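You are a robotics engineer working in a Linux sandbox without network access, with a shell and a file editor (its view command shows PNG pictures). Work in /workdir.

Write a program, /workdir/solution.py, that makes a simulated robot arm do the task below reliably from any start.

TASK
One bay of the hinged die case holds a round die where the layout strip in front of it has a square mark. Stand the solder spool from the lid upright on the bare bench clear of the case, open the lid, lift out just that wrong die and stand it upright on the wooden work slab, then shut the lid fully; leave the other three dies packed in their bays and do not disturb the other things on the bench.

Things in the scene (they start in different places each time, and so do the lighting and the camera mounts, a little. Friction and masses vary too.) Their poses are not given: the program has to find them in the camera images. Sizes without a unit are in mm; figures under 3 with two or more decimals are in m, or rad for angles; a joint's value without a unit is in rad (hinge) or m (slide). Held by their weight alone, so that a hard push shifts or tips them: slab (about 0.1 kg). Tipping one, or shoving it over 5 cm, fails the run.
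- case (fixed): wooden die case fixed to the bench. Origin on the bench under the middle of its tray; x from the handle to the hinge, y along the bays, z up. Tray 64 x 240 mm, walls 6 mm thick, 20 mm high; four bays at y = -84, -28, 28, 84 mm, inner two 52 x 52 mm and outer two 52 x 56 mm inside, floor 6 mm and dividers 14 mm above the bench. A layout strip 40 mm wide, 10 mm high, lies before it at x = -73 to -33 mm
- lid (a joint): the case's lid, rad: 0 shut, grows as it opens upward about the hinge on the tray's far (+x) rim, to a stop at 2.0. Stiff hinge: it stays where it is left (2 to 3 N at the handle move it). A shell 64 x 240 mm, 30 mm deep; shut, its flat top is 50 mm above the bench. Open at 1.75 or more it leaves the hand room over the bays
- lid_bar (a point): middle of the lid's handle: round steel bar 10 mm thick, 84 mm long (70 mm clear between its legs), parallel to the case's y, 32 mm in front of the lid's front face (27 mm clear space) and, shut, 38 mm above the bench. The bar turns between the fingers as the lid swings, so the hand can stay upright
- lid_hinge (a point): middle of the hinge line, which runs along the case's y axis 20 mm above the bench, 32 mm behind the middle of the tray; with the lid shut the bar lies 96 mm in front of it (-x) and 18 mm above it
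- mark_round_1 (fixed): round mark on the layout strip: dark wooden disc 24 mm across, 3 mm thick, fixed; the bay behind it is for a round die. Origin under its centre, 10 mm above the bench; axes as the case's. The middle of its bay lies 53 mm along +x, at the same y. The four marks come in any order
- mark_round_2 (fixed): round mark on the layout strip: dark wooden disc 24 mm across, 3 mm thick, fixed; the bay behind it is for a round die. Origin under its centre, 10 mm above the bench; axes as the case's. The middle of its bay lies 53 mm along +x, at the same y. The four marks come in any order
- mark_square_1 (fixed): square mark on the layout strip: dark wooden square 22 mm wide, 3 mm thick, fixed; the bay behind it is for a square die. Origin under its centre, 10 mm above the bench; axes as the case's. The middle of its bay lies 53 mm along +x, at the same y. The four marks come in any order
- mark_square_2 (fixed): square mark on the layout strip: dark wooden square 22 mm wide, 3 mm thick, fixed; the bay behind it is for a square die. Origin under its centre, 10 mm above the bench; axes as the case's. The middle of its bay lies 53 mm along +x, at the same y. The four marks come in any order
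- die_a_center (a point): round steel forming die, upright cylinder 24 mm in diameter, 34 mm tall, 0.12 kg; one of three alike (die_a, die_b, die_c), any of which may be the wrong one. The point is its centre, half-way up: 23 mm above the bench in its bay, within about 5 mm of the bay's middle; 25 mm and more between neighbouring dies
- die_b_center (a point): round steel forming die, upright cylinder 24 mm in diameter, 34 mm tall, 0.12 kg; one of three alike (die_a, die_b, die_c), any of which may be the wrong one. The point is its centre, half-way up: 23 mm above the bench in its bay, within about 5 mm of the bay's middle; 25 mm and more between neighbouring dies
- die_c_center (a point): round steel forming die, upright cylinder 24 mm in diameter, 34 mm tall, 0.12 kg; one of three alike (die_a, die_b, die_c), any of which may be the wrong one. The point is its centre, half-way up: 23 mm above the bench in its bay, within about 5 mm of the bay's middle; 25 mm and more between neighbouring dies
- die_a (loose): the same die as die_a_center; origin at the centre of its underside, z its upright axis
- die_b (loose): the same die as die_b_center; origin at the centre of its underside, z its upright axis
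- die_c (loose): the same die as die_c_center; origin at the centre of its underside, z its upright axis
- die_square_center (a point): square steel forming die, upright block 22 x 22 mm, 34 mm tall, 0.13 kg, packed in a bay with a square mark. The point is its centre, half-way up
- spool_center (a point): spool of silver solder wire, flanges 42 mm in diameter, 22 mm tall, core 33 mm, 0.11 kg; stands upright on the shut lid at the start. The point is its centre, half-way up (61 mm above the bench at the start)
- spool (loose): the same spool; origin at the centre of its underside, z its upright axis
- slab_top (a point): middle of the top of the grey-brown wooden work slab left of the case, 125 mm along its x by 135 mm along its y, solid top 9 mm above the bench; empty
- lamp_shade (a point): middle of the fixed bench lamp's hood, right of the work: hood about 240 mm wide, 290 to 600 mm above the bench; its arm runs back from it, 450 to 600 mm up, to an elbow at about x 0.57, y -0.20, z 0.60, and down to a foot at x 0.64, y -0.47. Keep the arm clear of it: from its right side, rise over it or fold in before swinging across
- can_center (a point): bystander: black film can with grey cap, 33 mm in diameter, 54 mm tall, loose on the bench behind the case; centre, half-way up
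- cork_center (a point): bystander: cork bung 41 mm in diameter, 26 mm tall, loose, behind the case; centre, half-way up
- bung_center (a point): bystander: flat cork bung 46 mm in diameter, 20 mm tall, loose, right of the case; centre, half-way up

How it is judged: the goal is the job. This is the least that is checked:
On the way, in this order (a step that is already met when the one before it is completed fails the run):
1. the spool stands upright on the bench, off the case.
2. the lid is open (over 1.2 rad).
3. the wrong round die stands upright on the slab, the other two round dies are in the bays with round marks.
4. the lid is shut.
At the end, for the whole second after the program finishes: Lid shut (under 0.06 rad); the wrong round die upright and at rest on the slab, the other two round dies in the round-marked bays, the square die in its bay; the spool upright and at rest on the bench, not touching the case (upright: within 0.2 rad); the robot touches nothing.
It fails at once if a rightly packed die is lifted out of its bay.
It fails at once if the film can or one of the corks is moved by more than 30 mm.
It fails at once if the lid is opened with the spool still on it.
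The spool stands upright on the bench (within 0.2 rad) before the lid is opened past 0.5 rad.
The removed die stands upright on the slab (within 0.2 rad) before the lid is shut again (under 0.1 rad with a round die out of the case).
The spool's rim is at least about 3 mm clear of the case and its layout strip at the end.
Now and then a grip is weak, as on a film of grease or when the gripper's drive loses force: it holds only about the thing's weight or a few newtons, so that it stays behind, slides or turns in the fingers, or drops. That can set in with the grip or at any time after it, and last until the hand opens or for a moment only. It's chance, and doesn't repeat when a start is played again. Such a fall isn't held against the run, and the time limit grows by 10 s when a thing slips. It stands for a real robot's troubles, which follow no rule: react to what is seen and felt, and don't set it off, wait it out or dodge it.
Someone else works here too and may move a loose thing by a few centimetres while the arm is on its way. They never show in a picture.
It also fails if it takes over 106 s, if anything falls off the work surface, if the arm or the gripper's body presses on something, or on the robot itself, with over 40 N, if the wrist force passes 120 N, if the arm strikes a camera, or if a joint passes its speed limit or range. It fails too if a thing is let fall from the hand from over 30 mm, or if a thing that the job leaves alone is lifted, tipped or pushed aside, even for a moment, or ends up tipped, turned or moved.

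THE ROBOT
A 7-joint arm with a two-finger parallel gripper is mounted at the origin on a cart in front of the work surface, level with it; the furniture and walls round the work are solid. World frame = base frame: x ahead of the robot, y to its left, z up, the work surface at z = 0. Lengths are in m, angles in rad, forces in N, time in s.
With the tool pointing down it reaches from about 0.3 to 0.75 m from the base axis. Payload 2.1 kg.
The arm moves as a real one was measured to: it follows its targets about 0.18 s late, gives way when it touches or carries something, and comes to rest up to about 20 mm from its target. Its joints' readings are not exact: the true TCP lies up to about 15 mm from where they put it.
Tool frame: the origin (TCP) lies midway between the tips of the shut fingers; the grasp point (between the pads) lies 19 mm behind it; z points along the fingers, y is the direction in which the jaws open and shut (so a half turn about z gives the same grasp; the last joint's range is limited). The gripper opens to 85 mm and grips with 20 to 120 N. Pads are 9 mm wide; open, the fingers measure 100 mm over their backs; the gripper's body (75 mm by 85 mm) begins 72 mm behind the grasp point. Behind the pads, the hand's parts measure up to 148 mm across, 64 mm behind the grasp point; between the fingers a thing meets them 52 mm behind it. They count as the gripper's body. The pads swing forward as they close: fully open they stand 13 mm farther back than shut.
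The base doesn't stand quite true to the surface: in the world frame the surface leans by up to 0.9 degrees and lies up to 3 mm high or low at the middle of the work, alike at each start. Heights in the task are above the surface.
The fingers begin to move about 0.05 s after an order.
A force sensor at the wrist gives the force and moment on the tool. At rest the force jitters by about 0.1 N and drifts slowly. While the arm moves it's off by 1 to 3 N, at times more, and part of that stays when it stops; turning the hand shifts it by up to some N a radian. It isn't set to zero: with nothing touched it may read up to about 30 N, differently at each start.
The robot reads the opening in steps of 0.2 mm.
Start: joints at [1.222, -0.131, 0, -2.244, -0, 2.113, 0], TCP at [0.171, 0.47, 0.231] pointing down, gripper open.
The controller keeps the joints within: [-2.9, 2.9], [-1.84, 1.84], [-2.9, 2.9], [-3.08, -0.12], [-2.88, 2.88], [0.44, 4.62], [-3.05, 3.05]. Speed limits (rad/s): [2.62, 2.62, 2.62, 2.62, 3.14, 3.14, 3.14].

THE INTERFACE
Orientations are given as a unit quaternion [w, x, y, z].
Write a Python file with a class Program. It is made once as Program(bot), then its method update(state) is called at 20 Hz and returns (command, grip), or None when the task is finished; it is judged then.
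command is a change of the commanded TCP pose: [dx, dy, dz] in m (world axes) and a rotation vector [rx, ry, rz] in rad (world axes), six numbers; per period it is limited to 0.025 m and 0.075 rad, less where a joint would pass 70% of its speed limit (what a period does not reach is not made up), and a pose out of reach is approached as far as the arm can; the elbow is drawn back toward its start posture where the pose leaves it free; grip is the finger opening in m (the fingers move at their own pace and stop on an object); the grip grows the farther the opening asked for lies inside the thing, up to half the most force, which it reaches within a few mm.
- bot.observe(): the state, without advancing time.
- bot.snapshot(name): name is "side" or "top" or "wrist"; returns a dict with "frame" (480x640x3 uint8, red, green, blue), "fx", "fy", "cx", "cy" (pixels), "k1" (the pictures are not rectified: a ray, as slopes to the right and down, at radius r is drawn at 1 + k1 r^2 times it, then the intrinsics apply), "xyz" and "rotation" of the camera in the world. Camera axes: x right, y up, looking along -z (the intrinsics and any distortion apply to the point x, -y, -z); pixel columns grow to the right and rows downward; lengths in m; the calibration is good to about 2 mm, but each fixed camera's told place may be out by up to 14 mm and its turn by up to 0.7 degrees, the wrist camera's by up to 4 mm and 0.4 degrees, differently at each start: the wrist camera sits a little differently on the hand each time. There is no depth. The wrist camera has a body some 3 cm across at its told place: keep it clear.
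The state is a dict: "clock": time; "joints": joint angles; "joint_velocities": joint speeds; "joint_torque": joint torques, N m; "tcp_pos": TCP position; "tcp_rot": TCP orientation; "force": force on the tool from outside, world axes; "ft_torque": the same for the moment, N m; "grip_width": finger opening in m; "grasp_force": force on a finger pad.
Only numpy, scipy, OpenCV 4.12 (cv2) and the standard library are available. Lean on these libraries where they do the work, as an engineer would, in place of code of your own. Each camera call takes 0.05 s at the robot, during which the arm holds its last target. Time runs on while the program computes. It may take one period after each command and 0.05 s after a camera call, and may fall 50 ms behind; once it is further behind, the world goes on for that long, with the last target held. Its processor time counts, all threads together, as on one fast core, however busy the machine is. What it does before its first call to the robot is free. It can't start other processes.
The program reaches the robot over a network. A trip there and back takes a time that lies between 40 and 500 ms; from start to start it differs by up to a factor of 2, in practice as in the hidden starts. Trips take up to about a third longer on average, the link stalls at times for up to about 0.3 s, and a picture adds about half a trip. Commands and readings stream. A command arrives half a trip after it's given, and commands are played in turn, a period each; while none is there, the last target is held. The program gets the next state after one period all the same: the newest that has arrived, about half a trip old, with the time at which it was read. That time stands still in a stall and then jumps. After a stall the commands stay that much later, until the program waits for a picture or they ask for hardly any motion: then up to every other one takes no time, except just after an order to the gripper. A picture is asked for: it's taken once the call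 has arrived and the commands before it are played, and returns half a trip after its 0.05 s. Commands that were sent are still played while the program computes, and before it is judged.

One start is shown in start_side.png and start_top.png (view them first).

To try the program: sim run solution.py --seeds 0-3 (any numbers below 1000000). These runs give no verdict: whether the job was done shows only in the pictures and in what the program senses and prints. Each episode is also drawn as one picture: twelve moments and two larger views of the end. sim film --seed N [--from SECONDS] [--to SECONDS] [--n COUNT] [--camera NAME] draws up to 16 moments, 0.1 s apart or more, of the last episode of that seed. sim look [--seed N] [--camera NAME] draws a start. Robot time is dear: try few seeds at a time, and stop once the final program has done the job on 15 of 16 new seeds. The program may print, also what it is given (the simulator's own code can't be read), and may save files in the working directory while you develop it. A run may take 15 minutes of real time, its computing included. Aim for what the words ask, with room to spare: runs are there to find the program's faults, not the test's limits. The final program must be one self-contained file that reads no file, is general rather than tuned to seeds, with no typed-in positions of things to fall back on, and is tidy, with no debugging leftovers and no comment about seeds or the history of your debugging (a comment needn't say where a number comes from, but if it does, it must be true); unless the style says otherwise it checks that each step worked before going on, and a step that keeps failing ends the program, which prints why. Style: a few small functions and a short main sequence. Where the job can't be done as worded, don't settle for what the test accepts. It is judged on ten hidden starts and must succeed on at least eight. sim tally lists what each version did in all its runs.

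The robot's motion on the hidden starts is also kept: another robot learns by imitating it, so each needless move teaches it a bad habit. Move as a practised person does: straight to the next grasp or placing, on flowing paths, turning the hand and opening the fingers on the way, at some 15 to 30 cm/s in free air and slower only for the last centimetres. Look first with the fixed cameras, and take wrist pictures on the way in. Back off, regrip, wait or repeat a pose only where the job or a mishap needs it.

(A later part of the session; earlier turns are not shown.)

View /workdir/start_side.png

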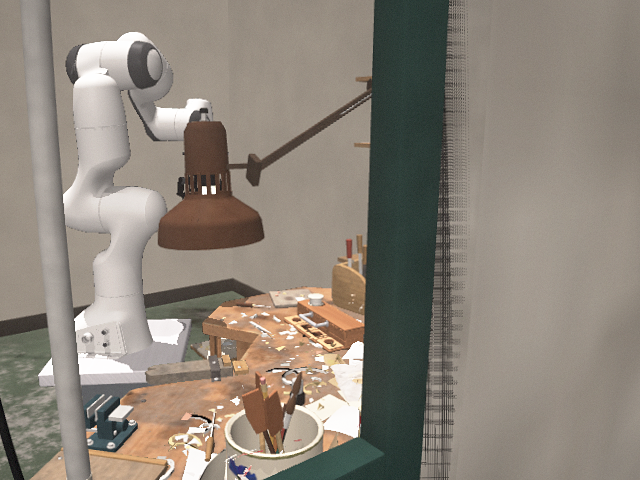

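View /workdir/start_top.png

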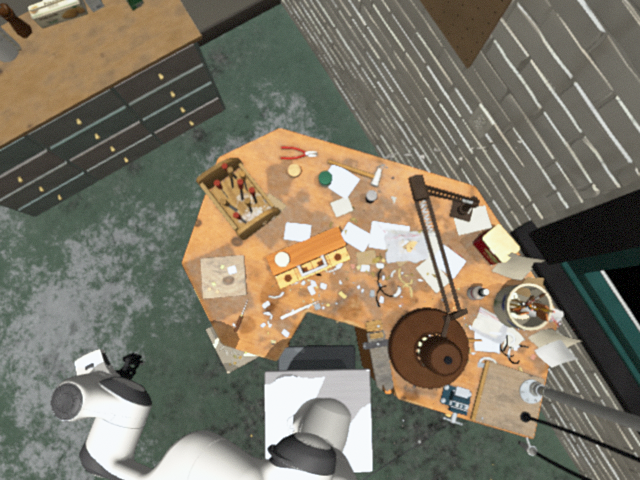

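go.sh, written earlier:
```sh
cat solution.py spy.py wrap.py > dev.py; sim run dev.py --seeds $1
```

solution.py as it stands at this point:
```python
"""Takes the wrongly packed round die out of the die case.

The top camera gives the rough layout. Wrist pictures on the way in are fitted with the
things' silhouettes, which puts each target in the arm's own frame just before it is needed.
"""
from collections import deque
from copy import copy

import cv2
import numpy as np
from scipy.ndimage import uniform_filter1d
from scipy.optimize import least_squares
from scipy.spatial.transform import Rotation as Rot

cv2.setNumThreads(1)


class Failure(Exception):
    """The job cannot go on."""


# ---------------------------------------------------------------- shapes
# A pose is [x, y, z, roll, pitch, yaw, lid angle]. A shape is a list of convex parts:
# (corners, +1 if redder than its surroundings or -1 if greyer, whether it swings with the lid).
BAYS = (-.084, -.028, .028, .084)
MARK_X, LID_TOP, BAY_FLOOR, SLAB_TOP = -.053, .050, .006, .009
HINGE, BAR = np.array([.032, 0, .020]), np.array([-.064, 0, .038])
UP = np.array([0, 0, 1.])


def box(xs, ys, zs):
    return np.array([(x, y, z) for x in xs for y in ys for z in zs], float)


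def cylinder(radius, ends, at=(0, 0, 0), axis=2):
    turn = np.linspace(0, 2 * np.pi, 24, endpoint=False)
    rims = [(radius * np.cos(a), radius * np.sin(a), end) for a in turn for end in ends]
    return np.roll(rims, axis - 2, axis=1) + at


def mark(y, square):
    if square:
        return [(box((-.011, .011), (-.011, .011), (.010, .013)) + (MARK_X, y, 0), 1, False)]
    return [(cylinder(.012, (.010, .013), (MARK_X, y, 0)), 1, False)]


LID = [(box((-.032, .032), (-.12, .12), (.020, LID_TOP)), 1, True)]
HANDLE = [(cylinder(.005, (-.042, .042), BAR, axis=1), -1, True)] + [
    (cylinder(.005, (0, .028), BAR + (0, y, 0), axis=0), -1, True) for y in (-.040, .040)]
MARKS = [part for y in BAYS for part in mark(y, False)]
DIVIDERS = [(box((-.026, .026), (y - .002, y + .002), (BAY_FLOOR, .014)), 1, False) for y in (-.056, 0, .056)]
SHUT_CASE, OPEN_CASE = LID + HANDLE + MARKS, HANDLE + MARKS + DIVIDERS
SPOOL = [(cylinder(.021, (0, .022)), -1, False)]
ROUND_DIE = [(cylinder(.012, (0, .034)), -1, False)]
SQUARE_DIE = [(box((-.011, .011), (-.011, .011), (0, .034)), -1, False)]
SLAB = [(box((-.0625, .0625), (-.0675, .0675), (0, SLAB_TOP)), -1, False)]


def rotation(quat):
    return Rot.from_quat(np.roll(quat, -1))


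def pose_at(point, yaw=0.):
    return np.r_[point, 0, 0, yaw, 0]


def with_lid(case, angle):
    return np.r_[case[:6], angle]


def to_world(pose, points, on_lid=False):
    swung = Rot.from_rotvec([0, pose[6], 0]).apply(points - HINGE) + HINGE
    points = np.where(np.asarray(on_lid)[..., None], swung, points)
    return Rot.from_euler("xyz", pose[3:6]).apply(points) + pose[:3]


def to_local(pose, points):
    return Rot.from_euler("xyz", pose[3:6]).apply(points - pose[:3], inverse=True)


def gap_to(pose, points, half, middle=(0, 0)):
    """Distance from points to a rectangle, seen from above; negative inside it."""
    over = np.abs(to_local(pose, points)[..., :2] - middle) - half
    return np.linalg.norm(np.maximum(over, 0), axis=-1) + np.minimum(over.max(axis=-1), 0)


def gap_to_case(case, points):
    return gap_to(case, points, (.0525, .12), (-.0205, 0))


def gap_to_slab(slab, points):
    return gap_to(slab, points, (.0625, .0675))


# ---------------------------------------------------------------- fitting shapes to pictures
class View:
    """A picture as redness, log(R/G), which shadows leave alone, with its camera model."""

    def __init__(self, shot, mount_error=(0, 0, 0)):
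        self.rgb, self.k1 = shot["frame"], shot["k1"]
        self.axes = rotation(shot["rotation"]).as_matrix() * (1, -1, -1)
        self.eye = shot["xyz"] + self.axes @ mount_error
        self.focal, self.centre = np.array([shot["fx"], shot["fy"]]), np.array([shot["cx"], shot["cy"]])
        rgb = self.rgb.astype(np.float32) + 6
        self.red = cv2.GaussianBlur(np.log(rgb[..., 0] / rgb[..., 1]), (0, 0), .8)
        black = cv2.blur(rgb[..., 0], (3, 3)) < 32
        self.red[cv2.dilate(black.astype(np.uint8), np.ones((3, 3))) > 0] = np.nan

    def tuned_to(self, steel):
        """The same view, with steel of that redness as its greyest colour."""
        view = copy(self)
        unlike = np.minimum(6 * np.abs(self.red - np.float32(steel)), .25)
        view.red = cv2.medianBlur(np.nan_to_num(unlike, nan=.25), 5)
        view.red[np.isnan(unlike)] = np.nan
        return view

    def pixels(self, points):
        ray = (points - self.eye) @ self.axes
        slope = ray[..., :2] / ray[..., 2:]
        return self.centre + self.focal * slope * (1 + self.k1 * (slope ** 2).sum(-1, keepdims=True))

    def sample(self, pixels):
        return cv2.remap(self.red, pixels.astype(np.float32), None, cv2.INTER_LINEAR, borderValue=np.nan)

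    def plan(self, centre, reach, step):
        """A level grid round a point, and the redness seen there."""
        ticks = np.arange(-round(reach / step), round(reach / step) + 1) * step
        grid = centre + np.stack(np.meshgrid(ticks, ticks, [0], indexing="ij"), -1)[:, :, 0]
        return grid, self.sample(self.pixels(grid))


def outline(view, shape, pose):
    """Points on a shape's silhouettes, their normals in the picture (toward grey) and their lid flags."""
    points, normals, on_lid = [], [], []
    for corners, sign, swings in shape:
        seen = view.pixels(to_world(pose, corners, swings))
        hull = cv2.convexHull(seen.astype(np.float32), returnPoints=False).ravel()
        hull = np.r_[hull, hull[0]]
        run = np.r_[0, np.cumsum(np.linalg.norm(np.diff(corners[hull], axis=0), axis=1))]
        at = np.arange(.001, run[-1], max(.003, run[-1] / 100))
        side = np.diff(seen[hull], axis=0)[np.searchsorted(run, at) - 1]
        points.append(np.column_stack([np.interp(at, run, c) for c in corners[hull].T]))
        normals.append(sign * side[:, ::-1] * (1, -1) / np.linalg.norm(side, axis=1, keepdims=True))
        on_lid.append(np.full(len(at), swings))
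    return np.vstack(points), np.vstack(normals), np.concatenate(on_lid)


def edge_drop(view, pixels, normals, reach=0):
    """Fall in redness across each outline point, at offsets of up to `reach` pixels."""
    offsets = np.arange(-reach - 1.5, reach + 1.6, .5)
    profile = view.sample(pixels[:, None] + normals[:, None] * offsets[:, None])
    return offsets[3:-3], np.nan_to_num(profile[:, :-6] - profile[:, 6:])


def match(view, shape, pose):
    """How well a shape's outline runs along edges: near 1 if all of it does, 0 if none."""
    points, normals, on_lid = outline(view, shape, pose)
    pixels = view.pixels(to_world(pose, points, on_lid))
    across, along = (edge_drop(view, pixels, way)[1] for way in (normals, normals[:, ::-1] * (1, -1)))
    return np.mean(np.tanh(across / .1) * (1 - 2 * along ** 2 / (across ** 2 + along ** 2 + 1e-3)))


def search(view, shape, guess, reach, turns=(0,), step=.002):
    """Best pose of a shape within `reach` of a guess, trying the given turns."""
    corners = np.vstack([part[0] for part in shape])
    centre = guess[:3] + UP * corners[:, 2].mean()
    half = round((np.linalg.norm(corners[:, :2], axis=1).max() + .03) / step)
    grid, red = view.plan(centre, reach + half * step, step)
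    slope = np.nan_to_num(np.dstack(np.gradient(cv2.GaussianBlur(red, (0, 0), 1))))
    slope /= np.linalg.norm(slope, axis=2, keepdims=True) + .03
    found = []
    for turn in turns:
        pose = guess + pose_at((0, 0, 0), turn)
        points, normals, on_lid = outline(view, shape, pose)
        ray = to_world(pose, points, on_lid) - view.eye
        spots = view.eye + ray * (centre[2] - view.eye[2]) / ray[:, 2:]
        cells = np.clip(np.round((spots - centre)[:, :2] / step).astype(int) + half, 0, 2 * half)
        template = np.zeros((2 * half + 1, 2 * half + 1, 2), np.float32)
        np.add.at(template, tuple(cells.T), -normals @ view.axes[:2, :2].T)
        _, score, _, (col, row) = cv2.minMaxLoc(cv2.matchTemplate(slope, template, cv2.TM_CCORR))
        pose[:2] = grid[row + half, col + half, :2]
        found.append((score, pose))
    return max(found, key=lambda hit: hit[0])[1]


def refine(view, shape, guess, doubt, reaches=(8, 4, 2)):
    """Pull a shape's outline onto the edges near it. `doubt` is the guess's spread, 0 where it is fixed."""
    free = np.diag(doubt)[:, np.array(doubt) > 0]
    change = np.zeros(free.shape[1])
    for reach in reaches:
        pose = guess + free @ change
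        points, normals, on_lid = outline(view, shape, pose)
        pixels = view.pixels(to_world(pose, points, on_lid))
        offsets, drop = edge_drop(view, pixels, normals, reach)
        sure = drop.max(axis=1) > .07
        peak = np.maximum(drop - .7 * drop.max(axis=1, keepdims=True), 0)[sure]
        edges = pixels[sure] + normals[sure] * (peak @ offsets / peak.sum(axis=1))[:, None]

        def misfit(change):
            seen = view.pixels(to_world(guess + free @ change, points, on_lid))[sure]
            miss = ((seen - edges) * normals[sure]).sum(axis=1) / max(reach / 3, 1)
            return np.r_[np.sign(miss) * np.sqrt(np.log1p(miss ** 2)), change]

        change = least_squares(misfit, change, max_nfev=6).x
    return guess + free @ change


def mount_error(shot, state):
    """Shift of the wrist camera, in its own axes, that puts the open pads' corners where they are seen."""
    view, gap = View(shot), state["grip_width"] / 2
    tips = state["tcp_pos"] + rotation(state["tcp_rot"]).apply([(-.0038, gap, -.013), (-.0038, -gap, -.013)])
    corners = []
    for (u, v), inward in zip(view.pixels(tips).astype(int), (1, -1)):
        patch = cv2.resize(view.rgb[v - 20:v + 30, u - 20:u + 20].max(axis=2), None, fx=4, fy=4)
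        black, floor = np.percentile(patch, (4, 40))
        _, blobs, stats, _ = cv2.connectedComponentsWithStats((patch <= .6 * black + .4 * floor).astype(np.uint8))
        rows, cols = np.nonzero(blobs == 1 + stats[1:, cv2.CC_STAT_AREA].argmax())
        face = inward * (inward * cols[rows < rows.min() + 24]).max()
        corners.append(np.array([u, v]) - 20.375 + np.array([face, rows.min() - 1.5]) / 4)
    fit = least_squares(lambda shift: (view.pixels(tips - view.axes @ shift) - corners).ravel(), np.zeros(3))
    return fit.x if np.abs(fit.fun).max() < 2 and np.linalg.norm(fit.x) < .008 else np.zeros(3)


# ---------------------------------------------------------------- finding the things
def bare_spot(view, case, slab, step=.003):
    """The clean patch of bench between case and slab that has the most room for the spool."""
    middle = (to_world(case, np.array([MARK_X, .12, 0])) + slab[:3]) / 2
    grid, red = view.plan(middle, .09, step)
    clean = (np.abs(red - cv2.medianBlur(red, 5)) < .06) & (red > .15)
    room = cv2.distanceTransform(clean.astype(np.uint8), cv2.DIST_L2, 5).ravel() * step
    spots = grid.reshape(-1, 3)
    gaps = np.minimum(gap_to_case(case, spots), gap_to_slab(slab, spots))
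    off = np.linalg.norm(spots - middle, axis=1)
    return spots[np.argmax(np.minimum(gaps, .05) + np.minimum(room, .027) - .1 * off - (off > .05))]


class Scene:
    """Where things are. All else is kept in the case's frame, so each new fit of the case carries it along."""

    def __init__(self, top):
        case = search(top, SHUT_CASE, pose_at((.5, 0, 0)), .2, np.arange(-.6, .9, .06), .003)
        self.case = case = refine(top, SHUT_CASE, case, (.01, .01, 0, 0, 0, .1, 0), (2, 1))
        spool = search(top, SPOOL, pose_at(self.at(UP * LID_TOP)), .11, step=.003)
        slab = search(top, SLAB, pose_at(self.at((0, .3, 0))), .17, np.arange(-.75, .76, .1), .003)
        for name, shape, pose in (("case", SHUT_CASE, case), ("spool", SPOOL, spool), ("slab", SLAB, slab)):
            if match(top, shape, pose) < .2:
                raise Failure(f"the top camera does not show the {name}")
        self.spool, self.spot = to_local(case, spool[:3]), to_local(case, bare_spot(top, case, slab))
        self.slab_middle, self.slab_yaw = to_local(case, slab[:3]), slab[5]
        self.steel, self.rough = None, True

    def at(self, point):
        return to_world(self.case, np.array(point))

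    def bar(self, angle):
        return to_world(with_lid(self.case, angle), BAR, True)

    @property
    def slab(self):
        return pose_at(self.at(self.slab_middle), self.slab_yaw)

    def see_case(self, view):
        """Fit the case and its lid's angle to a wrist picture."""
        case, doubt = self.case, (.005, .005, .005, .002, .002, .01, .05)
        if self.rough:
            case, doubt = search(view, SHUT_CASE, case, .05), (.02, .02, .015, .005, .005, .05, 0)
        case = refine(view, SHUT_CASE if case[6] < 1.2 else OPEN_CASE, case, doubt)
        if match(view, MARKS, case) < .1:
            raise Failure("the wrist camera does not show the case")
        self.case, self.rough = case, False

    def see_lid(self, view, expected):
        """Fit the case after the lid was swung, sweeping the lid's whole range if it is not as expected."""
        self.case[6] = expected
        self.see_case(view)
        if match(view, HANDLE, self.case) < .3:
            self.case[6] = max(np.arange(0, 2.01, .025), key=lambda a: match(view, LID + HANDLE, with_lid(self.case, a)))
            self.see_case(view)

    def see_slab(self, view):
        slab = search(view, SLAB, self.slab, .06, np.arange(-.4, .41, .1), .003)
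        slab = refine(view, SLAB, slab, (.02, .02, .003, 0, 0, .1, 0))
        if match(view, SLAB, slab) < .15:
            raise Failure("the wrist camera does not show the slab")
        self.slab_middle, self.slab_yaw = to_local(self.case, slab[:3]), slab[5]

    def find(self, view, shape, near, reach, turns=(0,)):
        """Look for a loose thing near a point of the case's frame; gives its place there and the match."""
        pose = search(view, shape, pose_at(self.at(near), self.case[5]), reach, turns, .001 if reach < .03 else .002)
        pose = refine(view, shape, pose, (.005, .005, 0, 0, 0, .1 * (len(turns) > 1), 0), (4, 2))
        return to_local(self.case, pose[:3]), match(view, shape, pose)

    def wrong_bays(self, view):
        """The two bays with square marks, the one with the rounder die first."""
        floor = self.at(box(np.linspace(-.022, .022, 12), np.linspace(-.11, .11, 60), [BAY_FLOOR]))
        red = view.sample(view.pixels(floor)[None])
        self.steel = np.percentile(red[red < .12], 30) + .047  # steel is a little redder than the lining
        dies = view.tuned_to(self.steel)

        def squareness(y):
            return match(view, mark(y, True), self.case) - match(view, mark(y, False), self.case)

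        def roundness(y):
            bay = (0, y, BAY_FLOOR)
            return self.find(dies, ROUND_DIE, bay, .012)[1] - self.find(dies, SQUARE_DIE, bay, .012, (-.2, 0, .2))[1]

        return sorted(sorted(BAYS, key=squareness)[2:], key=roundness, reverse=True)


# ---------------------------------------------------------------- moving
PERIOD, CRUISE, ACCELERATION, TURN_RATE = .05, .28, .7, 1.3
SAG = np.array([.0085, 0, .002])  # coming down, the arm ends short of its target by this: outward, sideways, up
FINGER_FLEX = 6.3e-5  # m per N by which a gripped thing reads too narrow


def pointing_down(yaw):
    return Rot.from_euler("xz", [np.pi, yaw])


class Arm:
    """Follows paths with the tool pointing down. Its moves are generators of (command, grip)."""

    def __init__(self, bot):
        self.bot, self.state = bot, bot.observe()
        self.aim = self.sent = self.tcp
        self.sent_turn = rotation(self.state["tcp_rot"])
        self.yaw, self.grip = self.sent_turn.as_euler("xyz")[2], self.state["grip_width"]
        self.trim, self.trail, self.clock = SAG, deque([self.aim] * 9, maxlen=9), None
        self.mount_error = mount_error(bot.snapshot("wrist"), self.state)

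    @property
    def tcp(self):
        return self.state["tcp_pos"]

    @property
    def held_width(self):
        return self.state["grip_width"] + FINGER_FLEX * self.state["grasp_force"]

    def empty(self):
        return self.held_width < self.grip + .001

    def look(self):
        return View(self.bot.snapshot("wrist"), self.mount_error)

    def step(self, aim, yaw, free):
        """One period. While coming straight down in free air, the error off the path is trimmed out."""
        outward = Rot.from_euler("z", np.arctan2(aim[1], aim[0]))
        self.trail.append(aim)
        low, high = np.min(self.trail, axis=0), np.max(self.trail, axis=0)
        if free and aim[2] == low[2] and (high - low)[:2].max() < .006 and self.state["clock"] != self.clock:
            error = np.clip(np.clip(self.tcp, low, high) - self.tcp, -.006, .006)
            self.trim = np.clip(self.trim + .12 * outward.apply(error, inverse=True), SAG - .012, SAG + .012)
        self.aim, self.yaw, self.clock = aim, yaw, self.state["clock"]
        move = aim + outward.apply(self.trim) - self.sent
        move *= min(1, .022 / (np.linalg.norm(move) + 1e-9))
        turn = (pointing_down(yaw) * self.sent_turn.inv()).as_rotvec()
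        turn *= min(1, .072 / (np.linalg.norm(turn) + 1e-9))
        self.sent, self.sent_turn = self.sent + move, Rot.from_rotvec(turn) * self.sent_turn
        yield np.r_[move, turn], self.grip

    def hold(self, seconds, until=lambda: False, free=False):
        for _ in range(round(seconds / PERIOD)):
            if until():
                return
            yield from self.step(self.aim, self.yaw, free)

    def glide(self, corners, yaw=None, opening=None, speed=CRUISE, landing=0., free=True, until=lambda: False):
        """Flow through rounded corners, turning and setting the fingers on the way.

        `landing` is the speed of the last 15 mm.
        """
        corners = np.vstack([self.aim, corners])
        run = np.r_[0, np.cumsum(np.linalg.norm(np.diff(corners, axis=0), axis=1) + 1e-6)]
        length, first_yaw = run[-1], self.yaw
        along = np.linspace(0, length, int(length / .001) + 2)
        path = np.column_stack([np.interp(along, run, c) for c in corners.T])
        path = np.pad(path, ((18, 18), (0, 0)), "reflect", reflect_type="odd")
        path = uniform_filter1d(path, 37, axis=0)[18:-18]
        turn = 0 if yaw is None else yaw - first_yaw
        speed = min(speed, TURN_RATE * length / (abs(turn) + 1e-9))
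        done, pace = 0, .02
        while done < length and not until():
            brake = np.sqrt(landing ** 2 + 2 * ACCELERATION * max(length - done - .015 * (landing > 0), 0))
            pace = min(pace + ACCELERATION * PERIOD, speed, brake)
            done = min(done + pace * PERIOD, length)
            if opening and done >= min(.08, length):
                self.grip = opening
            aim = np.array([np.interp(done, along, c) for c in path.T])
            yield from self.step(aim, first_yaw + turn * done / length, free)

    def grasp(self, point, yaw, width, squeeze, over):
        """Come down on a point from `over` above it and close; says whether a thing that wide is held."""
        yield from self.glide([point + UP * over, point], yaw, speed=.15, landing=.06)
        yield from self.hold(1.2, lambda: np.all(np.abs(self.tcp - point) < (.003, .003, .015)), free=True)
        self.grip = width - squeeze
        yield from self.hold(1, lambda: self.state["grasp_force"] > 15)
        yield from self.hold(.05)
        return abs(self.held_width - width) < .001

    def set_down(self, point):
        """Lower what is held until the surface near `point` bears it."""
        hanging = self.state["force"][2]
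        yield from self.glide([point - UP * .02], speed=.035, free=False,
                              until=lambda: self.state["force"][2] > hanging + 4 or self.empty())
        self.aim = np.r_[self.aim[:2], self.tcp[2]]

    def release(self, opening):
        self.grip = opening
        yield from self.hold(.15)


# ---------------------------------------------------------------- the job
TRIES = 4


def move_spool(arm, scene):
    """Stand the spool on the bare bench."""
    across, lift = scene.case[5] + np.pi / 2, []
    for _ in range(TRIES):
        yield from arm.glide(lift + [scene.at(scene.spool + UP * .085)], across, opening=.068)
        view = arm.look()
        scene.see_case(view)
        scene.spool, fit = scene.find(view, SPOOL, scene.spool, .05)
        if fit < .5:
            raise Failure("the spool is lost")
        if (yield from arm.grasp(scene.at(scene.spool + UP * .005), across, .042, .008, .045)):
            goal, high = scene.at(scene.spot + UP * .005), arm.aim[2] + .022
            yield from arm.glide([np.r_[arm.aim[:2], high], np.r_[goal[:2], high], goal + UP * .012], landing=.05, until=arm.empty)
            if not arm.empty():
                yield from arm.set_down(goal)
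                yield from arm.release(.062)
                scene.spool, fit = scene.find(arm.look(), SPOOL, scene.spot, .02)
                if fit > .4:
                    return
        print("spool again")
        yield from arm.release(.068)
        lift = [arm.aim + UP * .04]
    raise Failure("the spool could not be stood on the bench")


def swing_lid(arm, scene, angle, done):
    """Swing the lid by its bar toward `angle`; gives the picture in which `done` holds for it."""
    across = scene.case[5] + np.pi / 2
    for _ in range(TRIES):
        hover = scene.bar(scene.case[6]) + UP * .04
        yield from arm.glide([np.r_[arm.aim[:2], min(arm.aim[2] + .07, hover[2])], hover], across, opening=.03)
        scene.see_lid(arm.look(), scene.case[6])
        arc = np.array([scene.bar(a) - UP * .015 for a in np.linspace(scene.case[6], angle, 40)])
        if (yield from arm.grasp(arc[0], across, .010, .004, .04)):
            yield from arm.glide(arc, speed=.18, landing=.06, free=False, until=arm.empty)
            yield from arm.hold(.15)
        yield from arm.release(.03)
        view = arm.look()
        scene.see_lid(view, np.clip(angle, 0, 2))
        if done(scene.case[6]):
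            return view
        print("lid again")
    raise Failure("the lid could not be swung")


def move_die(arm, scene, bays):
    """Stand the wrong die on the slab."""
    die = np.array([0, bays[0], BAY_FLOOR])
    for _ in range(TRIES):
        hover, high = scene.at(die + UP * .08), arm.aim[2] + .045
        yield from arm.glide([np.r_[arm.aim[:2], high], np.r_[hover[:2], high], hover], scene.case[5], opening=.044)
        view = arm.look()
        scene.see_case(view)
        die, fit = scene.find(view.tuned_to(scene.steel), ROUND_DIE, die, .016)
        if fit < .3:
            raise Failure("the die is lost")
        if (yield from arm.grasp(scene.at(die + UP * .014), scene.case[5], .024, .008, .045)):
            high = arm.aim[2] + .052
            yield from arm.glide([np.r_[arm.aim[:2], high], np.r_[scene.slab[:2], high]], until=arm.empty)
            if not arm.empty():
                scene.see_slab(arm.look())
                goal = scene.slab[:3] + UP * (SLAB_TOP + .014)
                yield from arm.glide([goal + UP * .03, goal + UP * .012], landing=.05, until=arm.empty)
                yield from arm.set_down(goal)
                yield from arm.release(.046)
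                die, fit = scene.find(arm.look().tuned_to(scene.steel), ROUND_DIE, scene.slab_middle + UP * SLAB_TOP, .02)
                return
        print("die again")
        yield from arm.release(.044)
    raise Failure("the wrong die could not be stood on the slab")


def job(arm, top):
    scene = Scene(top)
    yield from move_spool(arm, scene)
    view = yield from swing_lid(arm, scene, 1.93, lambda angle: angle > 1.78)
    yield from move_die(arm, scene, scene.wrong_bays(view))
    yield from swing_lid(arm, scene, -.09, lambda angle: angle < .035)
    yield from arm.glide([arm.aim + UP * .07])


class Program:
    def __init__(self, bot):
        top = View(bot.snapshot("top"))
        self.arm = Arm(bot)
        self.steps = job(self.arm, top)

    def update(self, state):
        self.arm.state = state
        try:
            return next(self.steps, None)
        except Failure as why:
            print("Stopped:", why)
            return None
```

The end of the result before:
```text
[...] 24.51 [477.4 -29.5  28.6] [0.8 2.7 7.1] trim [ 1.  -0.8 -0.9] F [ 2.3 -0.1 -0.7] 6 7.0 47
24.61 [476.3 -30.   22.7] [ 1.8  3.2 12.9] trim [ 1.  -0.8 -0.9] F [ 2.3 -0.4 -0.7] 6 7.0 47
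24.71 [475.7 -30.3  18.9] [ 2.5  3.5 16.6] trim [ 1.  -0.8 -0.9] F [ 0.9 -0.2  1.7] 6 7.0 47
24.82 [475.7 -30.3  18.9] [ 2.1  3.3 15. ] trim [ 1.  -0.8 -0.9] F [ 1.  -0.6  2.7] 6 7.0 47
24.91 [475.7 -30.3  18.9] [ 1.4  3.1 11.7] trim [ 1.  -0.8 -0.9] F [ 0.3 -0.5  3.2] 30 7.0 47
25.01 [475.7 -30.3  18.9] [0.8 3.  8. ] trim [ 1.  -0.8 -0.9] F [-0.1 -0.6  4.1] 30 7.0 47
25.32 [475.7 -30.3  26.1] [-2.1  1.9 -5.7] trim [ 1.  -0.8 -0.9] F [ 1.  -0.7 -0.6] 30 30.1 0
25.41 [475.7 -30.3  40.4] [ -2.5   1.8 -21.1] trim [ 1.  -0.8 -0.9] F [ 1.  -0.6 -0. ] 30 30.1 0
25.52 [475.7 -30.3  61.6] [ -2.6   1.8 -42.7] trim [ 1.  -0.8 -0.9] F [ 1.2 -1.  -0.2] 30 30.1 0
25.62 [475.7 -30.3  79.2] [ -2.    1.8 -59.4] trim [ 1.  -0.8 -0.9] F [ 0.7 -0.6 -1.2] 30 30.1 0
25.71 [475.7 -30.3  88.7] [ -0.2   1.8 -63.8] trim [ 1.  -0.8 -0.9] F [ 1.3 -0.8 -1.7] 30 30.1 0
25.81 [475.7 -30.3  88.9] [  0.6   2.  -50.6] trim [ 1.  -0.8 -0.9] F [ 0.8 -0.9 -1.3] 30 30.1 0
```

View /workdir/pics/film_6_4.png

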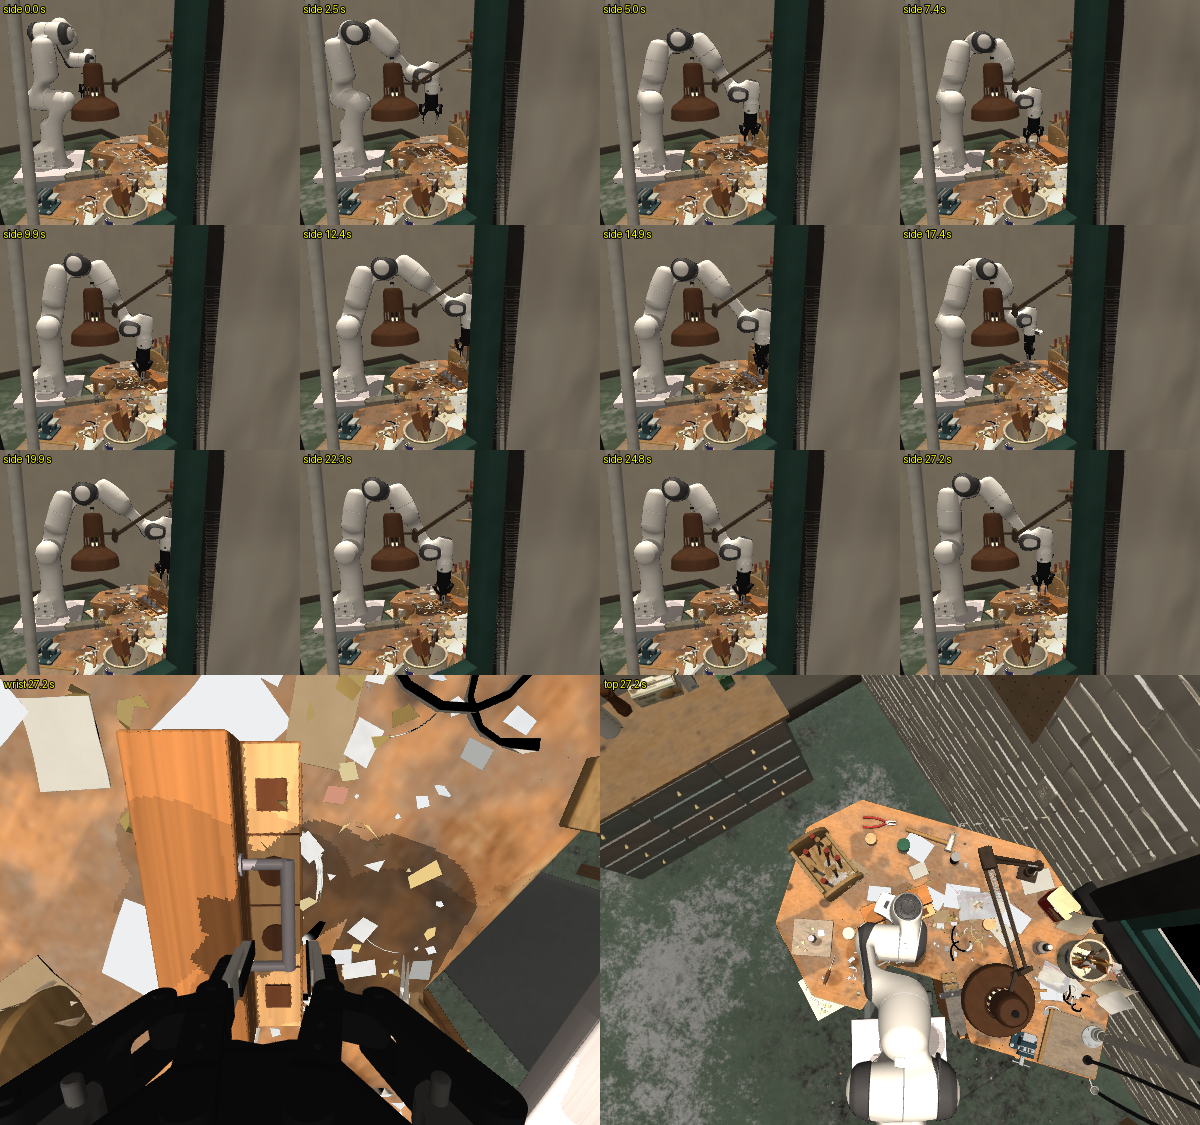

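```bash
cd /workdir; python3 - <<'E'
s=open('solution.py').read()
def rep(a,b):
    global s
    assert a in s,a
    s=s.replace(a,b)
rep("SAG = np.array([.0085, 0, .002])","SAG = np.array([.007, 0, .002])")
rep('''        low, high = np.min(self.trail, axis=0), np.max(self.trail, axis=0)
        if free and aim[2] == low[2] and (high - low)[:2].max() < .006 and self.state["clock"] != self.clock:
            error = np.clip(np.clip(self.tcp, low, high) - self.tcp, -.006, .006)
            self.trim = np.clip(self.trim + .12 * outward.apply(error, inverse=True), SAG - .012, SAG + .012)
''','''        low, high = np.min(self.trail, axis=0), np.max(self.trail, axis=0)
        travel = (high - low)[:2].max()
        if travel > .05:
            self.trim = self.trim + .15 * (SAG - self.trim)
        elif free and travel < .008 and aim[2] == low[2] and self.state["clock"] != self.clock:
            error = np.clip(np.clip(self.tcp, low, high) - self.tcp, -.006, .006) * (1, 1, 0)
            self.trim = np.clip(self.trim + .12 * outward.apply(error, inverse=True), SAG - .012, SAG + .012)
''')
rep("return abs(self.held_width - width) < .001","return -.001 < self.held_width - width < .002")
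rep('''        self.aim = np.r_[self.aim[:2], self.tcp[2]]

    def release(self, opening):
        self.grip = opening
''','''
    def release(self, opening):
        """Stop pressing and let go."""
        self.aim, self.grip = np.r_[self.aim[:2], self.tcp[2]], opening
''')
rep("across, .042, .008, .045","across, .041, .008, .045")
rep(".010, .004, .04)",".010, .0025, .04)")
rep("speed=.18, landing=.06, free=False, until=arm.empty)\n            yield from arm.hold(.15)","speed=.15, landing=.06, free=False, until=arm.empty)\n            yield from arm.hold(.2, arm.empty)")
rep("scene.see_lid(view, np.clip(angle, 0, 2))","scene.see_lid(view, np.clip(angle, 0, 1.93))")
rep("scene, 1.93, lambda","scene, 1.98, lambda")
rep("scene, -.09,","scene, -.14,")
rep("die + UP * .014","die + UP * .018");rep("SLAB_TOP + .014","SLAB_TOP + .018")
rep("opening=.044","opening=.04");rep("arm.aim[2] + .052","arm.aim[2] + .062")
open('solution.py','w').write(s)
E
sh go.sh 5-8
```

```text
seed 5: ran (25.67 s, 0.39 s of it while the program computed)
  peaks (forces smoothed over 0.04 s; joint_speed as a share of its limit): {'wrist_N': 16.37, 'joint_speed': 0.54}
  printed:
      case [535.1  15.5   2.8 -13.   -5.3 151.    0. ] marks 0.58 handle 0.49
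      find spool [ 3.2 -7.8 50. ] 0.97
    4.7 GRASP True [1.2 0.6 1.5] w 41.2 f 60 trim [ 9.3 -0.8  2. ]
    6.9 DOWN [1.3 0.3 2.7] 41.0
      find spool [-63. 174.   0.] 0.82
      case [535.   18.7   2.8 -14.2  -5.2 159.   11. ] marks 0.48 handle 0.51
    9.9 GRASP True [-0.7 -0.3  0.5] w 9.7 f 26 trim [ 1.8 -0.8  2. ]
      case [ 535.6   15.3    4.8  -17.    -5.9  152.5 1978.7] marks 0.64 handle 0.47
      find round [ -1.6 -28.7   6. ] 0.40
      find square [ -3.  -28.8   6. ] 0.68
      find round [ 0.8 25.2  5.9] 0.76
      find square [-0.3 24.2  5.9] 0.38
      bays [0.028, -0.028] steel 0.039 [-0.35  0.35  0.37 -0.32]
      case [ 536.7   15.3    6.3  -17.6   -6.5  152.8 1828.1] marks 0.70 handle 0.10
      find round [ 3.3 25.4  5.9] 0.65
    14.8 GRASP True [ 0.7 -2.   0.7] w 24.0 f 61 trim [ 3.2 -1.3  2. ]
      slab [-60.  298.4   2.3] 0.48
    17.8 DOWN [-1.8  1.2  1.9] 24.2
      find round [-64.  300.8  11.3] 0.62
      case [ 535.8   14.     4.8  -17.4   -7.   149.7 1791.3] marks 0.74 handle 0.07
      case [ 535.8   14.1    4.7  -18.6   -7.5  150.3 1990.3] marks 0.74 handle 0.47
    21.5 GRASP True [-0.4  0.2 -1.3] w 9.8 f 27 trim [9.5 1.3 2. ]
      case [534.8  20.1   3.1 -19.1  -8.3 157.8   4.5] marks 0.31 handle 0.42
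    log /workdir/logs/0b57fe54.pkl t 24.25
seed 6: ran (15.66 s, 0.24 s of it while the program computed)
  peaks (forces smoothed over 0.04 s; joint_speed as a share of its limit): {'wrist_N': 13.24, 'joint_speed': 0.44}
  printed:
      case [528.1   5.4   2.8 -12.4  -2.  128.3   0. ] marks 0.61 handle 0.48
      find spool [ -1.6 -52.8  50. ] 0.97
    4.9 GRASP True [ 1.7 -1.   0.1] w 41.4 f 67 trim [ 7.2 -1.9  2. ]
    7.3 DOWN [0.6 1.2 1.2] 41.3
      find spool [-76.  176.    0.1] 0.78
      case [529.    9.2   4.1 -13.4  -2.6 136.5   8.3] marks 0.41 handle 0.51
    10.4 GRASP True [-0.8 -0.   1. ] w 9.7 f 25 trim [ 7.8 -0.9  2. ]
      case [ 529.8    4.9    4.8  -15.3   -3.6  133.2 1978.4] marks 0.54 handle 0.47
      find round [-5.4 88.6  6.1] 0.03
      find square [-3.2 90.6  6.1] 0.05
      find round [-0.6 31.1  6. ] 0.21
      find square [-1.4 25.7  6. ] 0.12
      bays [0.028, 0.084] steel 0.039 [-0.33 -0.26  0.39  0.33]
      case [ 530.9    5.     7.   -16.    -4.2  129.2 1993.6] marks 0.64 handle 0.14
      find round [ 8.1 27.2  6. ] 0.26
    Stopped: the die is lost
    log /workdir/logs/0b4f2541.pkl t 14.0
seed 7: ran (27.14 s, 0.24 s of it while the program computed)
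  peaks (forces smoothed over 0.04 s; joint_speed as a share of its limit): {'wrist_N': 16.3, 'joint_speed': 0.55}
  printed:
      case [528.3  21.8   2.9 -11.3  -2.5 137.5   0. ] marks 0.59 handle 0.54
      find spool [ -5.6 -39.1  50. ] 0.97
    4.8 GRASP True [ 3.3 -0.9  0.6] w 41.0 f 60 trim [ 5.2 -1.5  2. ]
    7.2 DOWN [0.8 0.7 0.4] 40.9
      find spool [-81.8 170.8   0. ] 0.90
      case [529.   25.3   4.3 -12.7  -2.4 142.3  -1.6] marks 0.51 handle 0.58
    10.3 GRASP True [-0.7 -0.1  1. ] w 9.7 f 26 trim [ 7.5 -0.9  2. ]
      case [ 529.5   20.6    5.3  -14.6   -3.1  139.5 1983.2] marks 0.65 handle 0.50
      find round [ -0.  -28.8   6. ] 0.33
      find square [ -0.3 -28.3   6. ] 0.20
      find round [ 1.1 27.8  6. ] 0.18
      find square [ 2.4 26.9  6. ] 0.23
      bays [-0.028, 0.028] steel 0.008 [-0.43  0.36  0.4  -0.34]
      case [ 529.7   20.4    5.3  -14.5   -3.6  140.2 2012.2] marks 0.65 handle 0.19
      find round [  2.9 -29.2   6. ] 0.33
    15.8 GRASP True [ 0.4 -0.5  0.5] w 23.9 f 61 trim [3.  0.1 2. ]
      slab [-32.4 281.8   3.4] 0.58
    19.2 DOWN [0.1 1.9 0.4] 23.9
      find round [-36.  284.2  12.5] 0.49
      case [ 529.8   19.7    5.1  -15.1   -4.3  136.5 1986.2] marks 0.72 handle 0.51
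    22.8 GRASP True [-1.  -0.6 -1.2] w 9.8 f 26 trim [3.  1.1 2. ]
      case [528.6  26.    4.4 -15.3  -4.1 140.6  -2.4] marks 0.33 handle 0.47
    log /workdir/logs/0b597dbc.pkl t 25.6833
seed 8: ran (15.64 s, 0.23 s of it while the program computed)
  peaks (forces smoothed over 0.04 s; joint_speed as a share of its limit): {'wrist_N': 10.7, 'joint_speed': 0.44}; upsets: ['slab was moved 16 mm at 5.8 s']
  printed:
      case [520.9 -10.9   4.4  -4.8   0.2  76.8   0. ] marks 0.38 handle 0.58
      find spool [-0.3 73.6 50. ] 0.97
    4.9 GRASP True [ 1.9 -0.6  0.1] w 40.7 f 60 trim [ 8.2 -1.7  2. ]
    7.0 DOWN [ 1.7 -0.1 -0.2] 40.6
      find spool [-51.2 194.    0. ] 0.94
      case [519.2  -8.7   3.7  -6.5  -0.1  85.1  15.7] marks 0.40 handle 0.52
    10.3 GRASP True [-0.5 -0.6  1.4] w 9.5 f 25 trim [ 0.5 -1.4  2. ]
      case [ 519.5  -11.5    5.3  -10.    -1.1   77.7 1987. ] marks 0.69 handle 0.50
      find round [-5.4 91.4  6.1] 0.04
      find square [-2.4 91.2  6.1] 0.05
      find round [-8.  40.7  6.1] 0.10
      find square [ 1.5 33.9  6.1] 0.09
      bays [0.028, 0.084] steel 0.064 [-0.42 -0.47  0.4   0.35]
      case [ 520.4  -11.     6.5  -11.    -1.6   74.  2009.9] marks 0.62 handle 0.17
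      find round [ 6.1 29.6  6. ] 0.13
    Stopped: the die is lost
    log /workdir/logs/0b598df8.pkl t 13.9333
seed 5 drawn, picture: /workdir/pics/film_10_5.png
seed 6 drawn, picture: /workdir/pics/film_10_6.png
seed 7 drawn, picture: /workdir/pics/film_10_7.png
seed 8 drawn, picture: /workdir/pics/film_10_8.png
4 run
```

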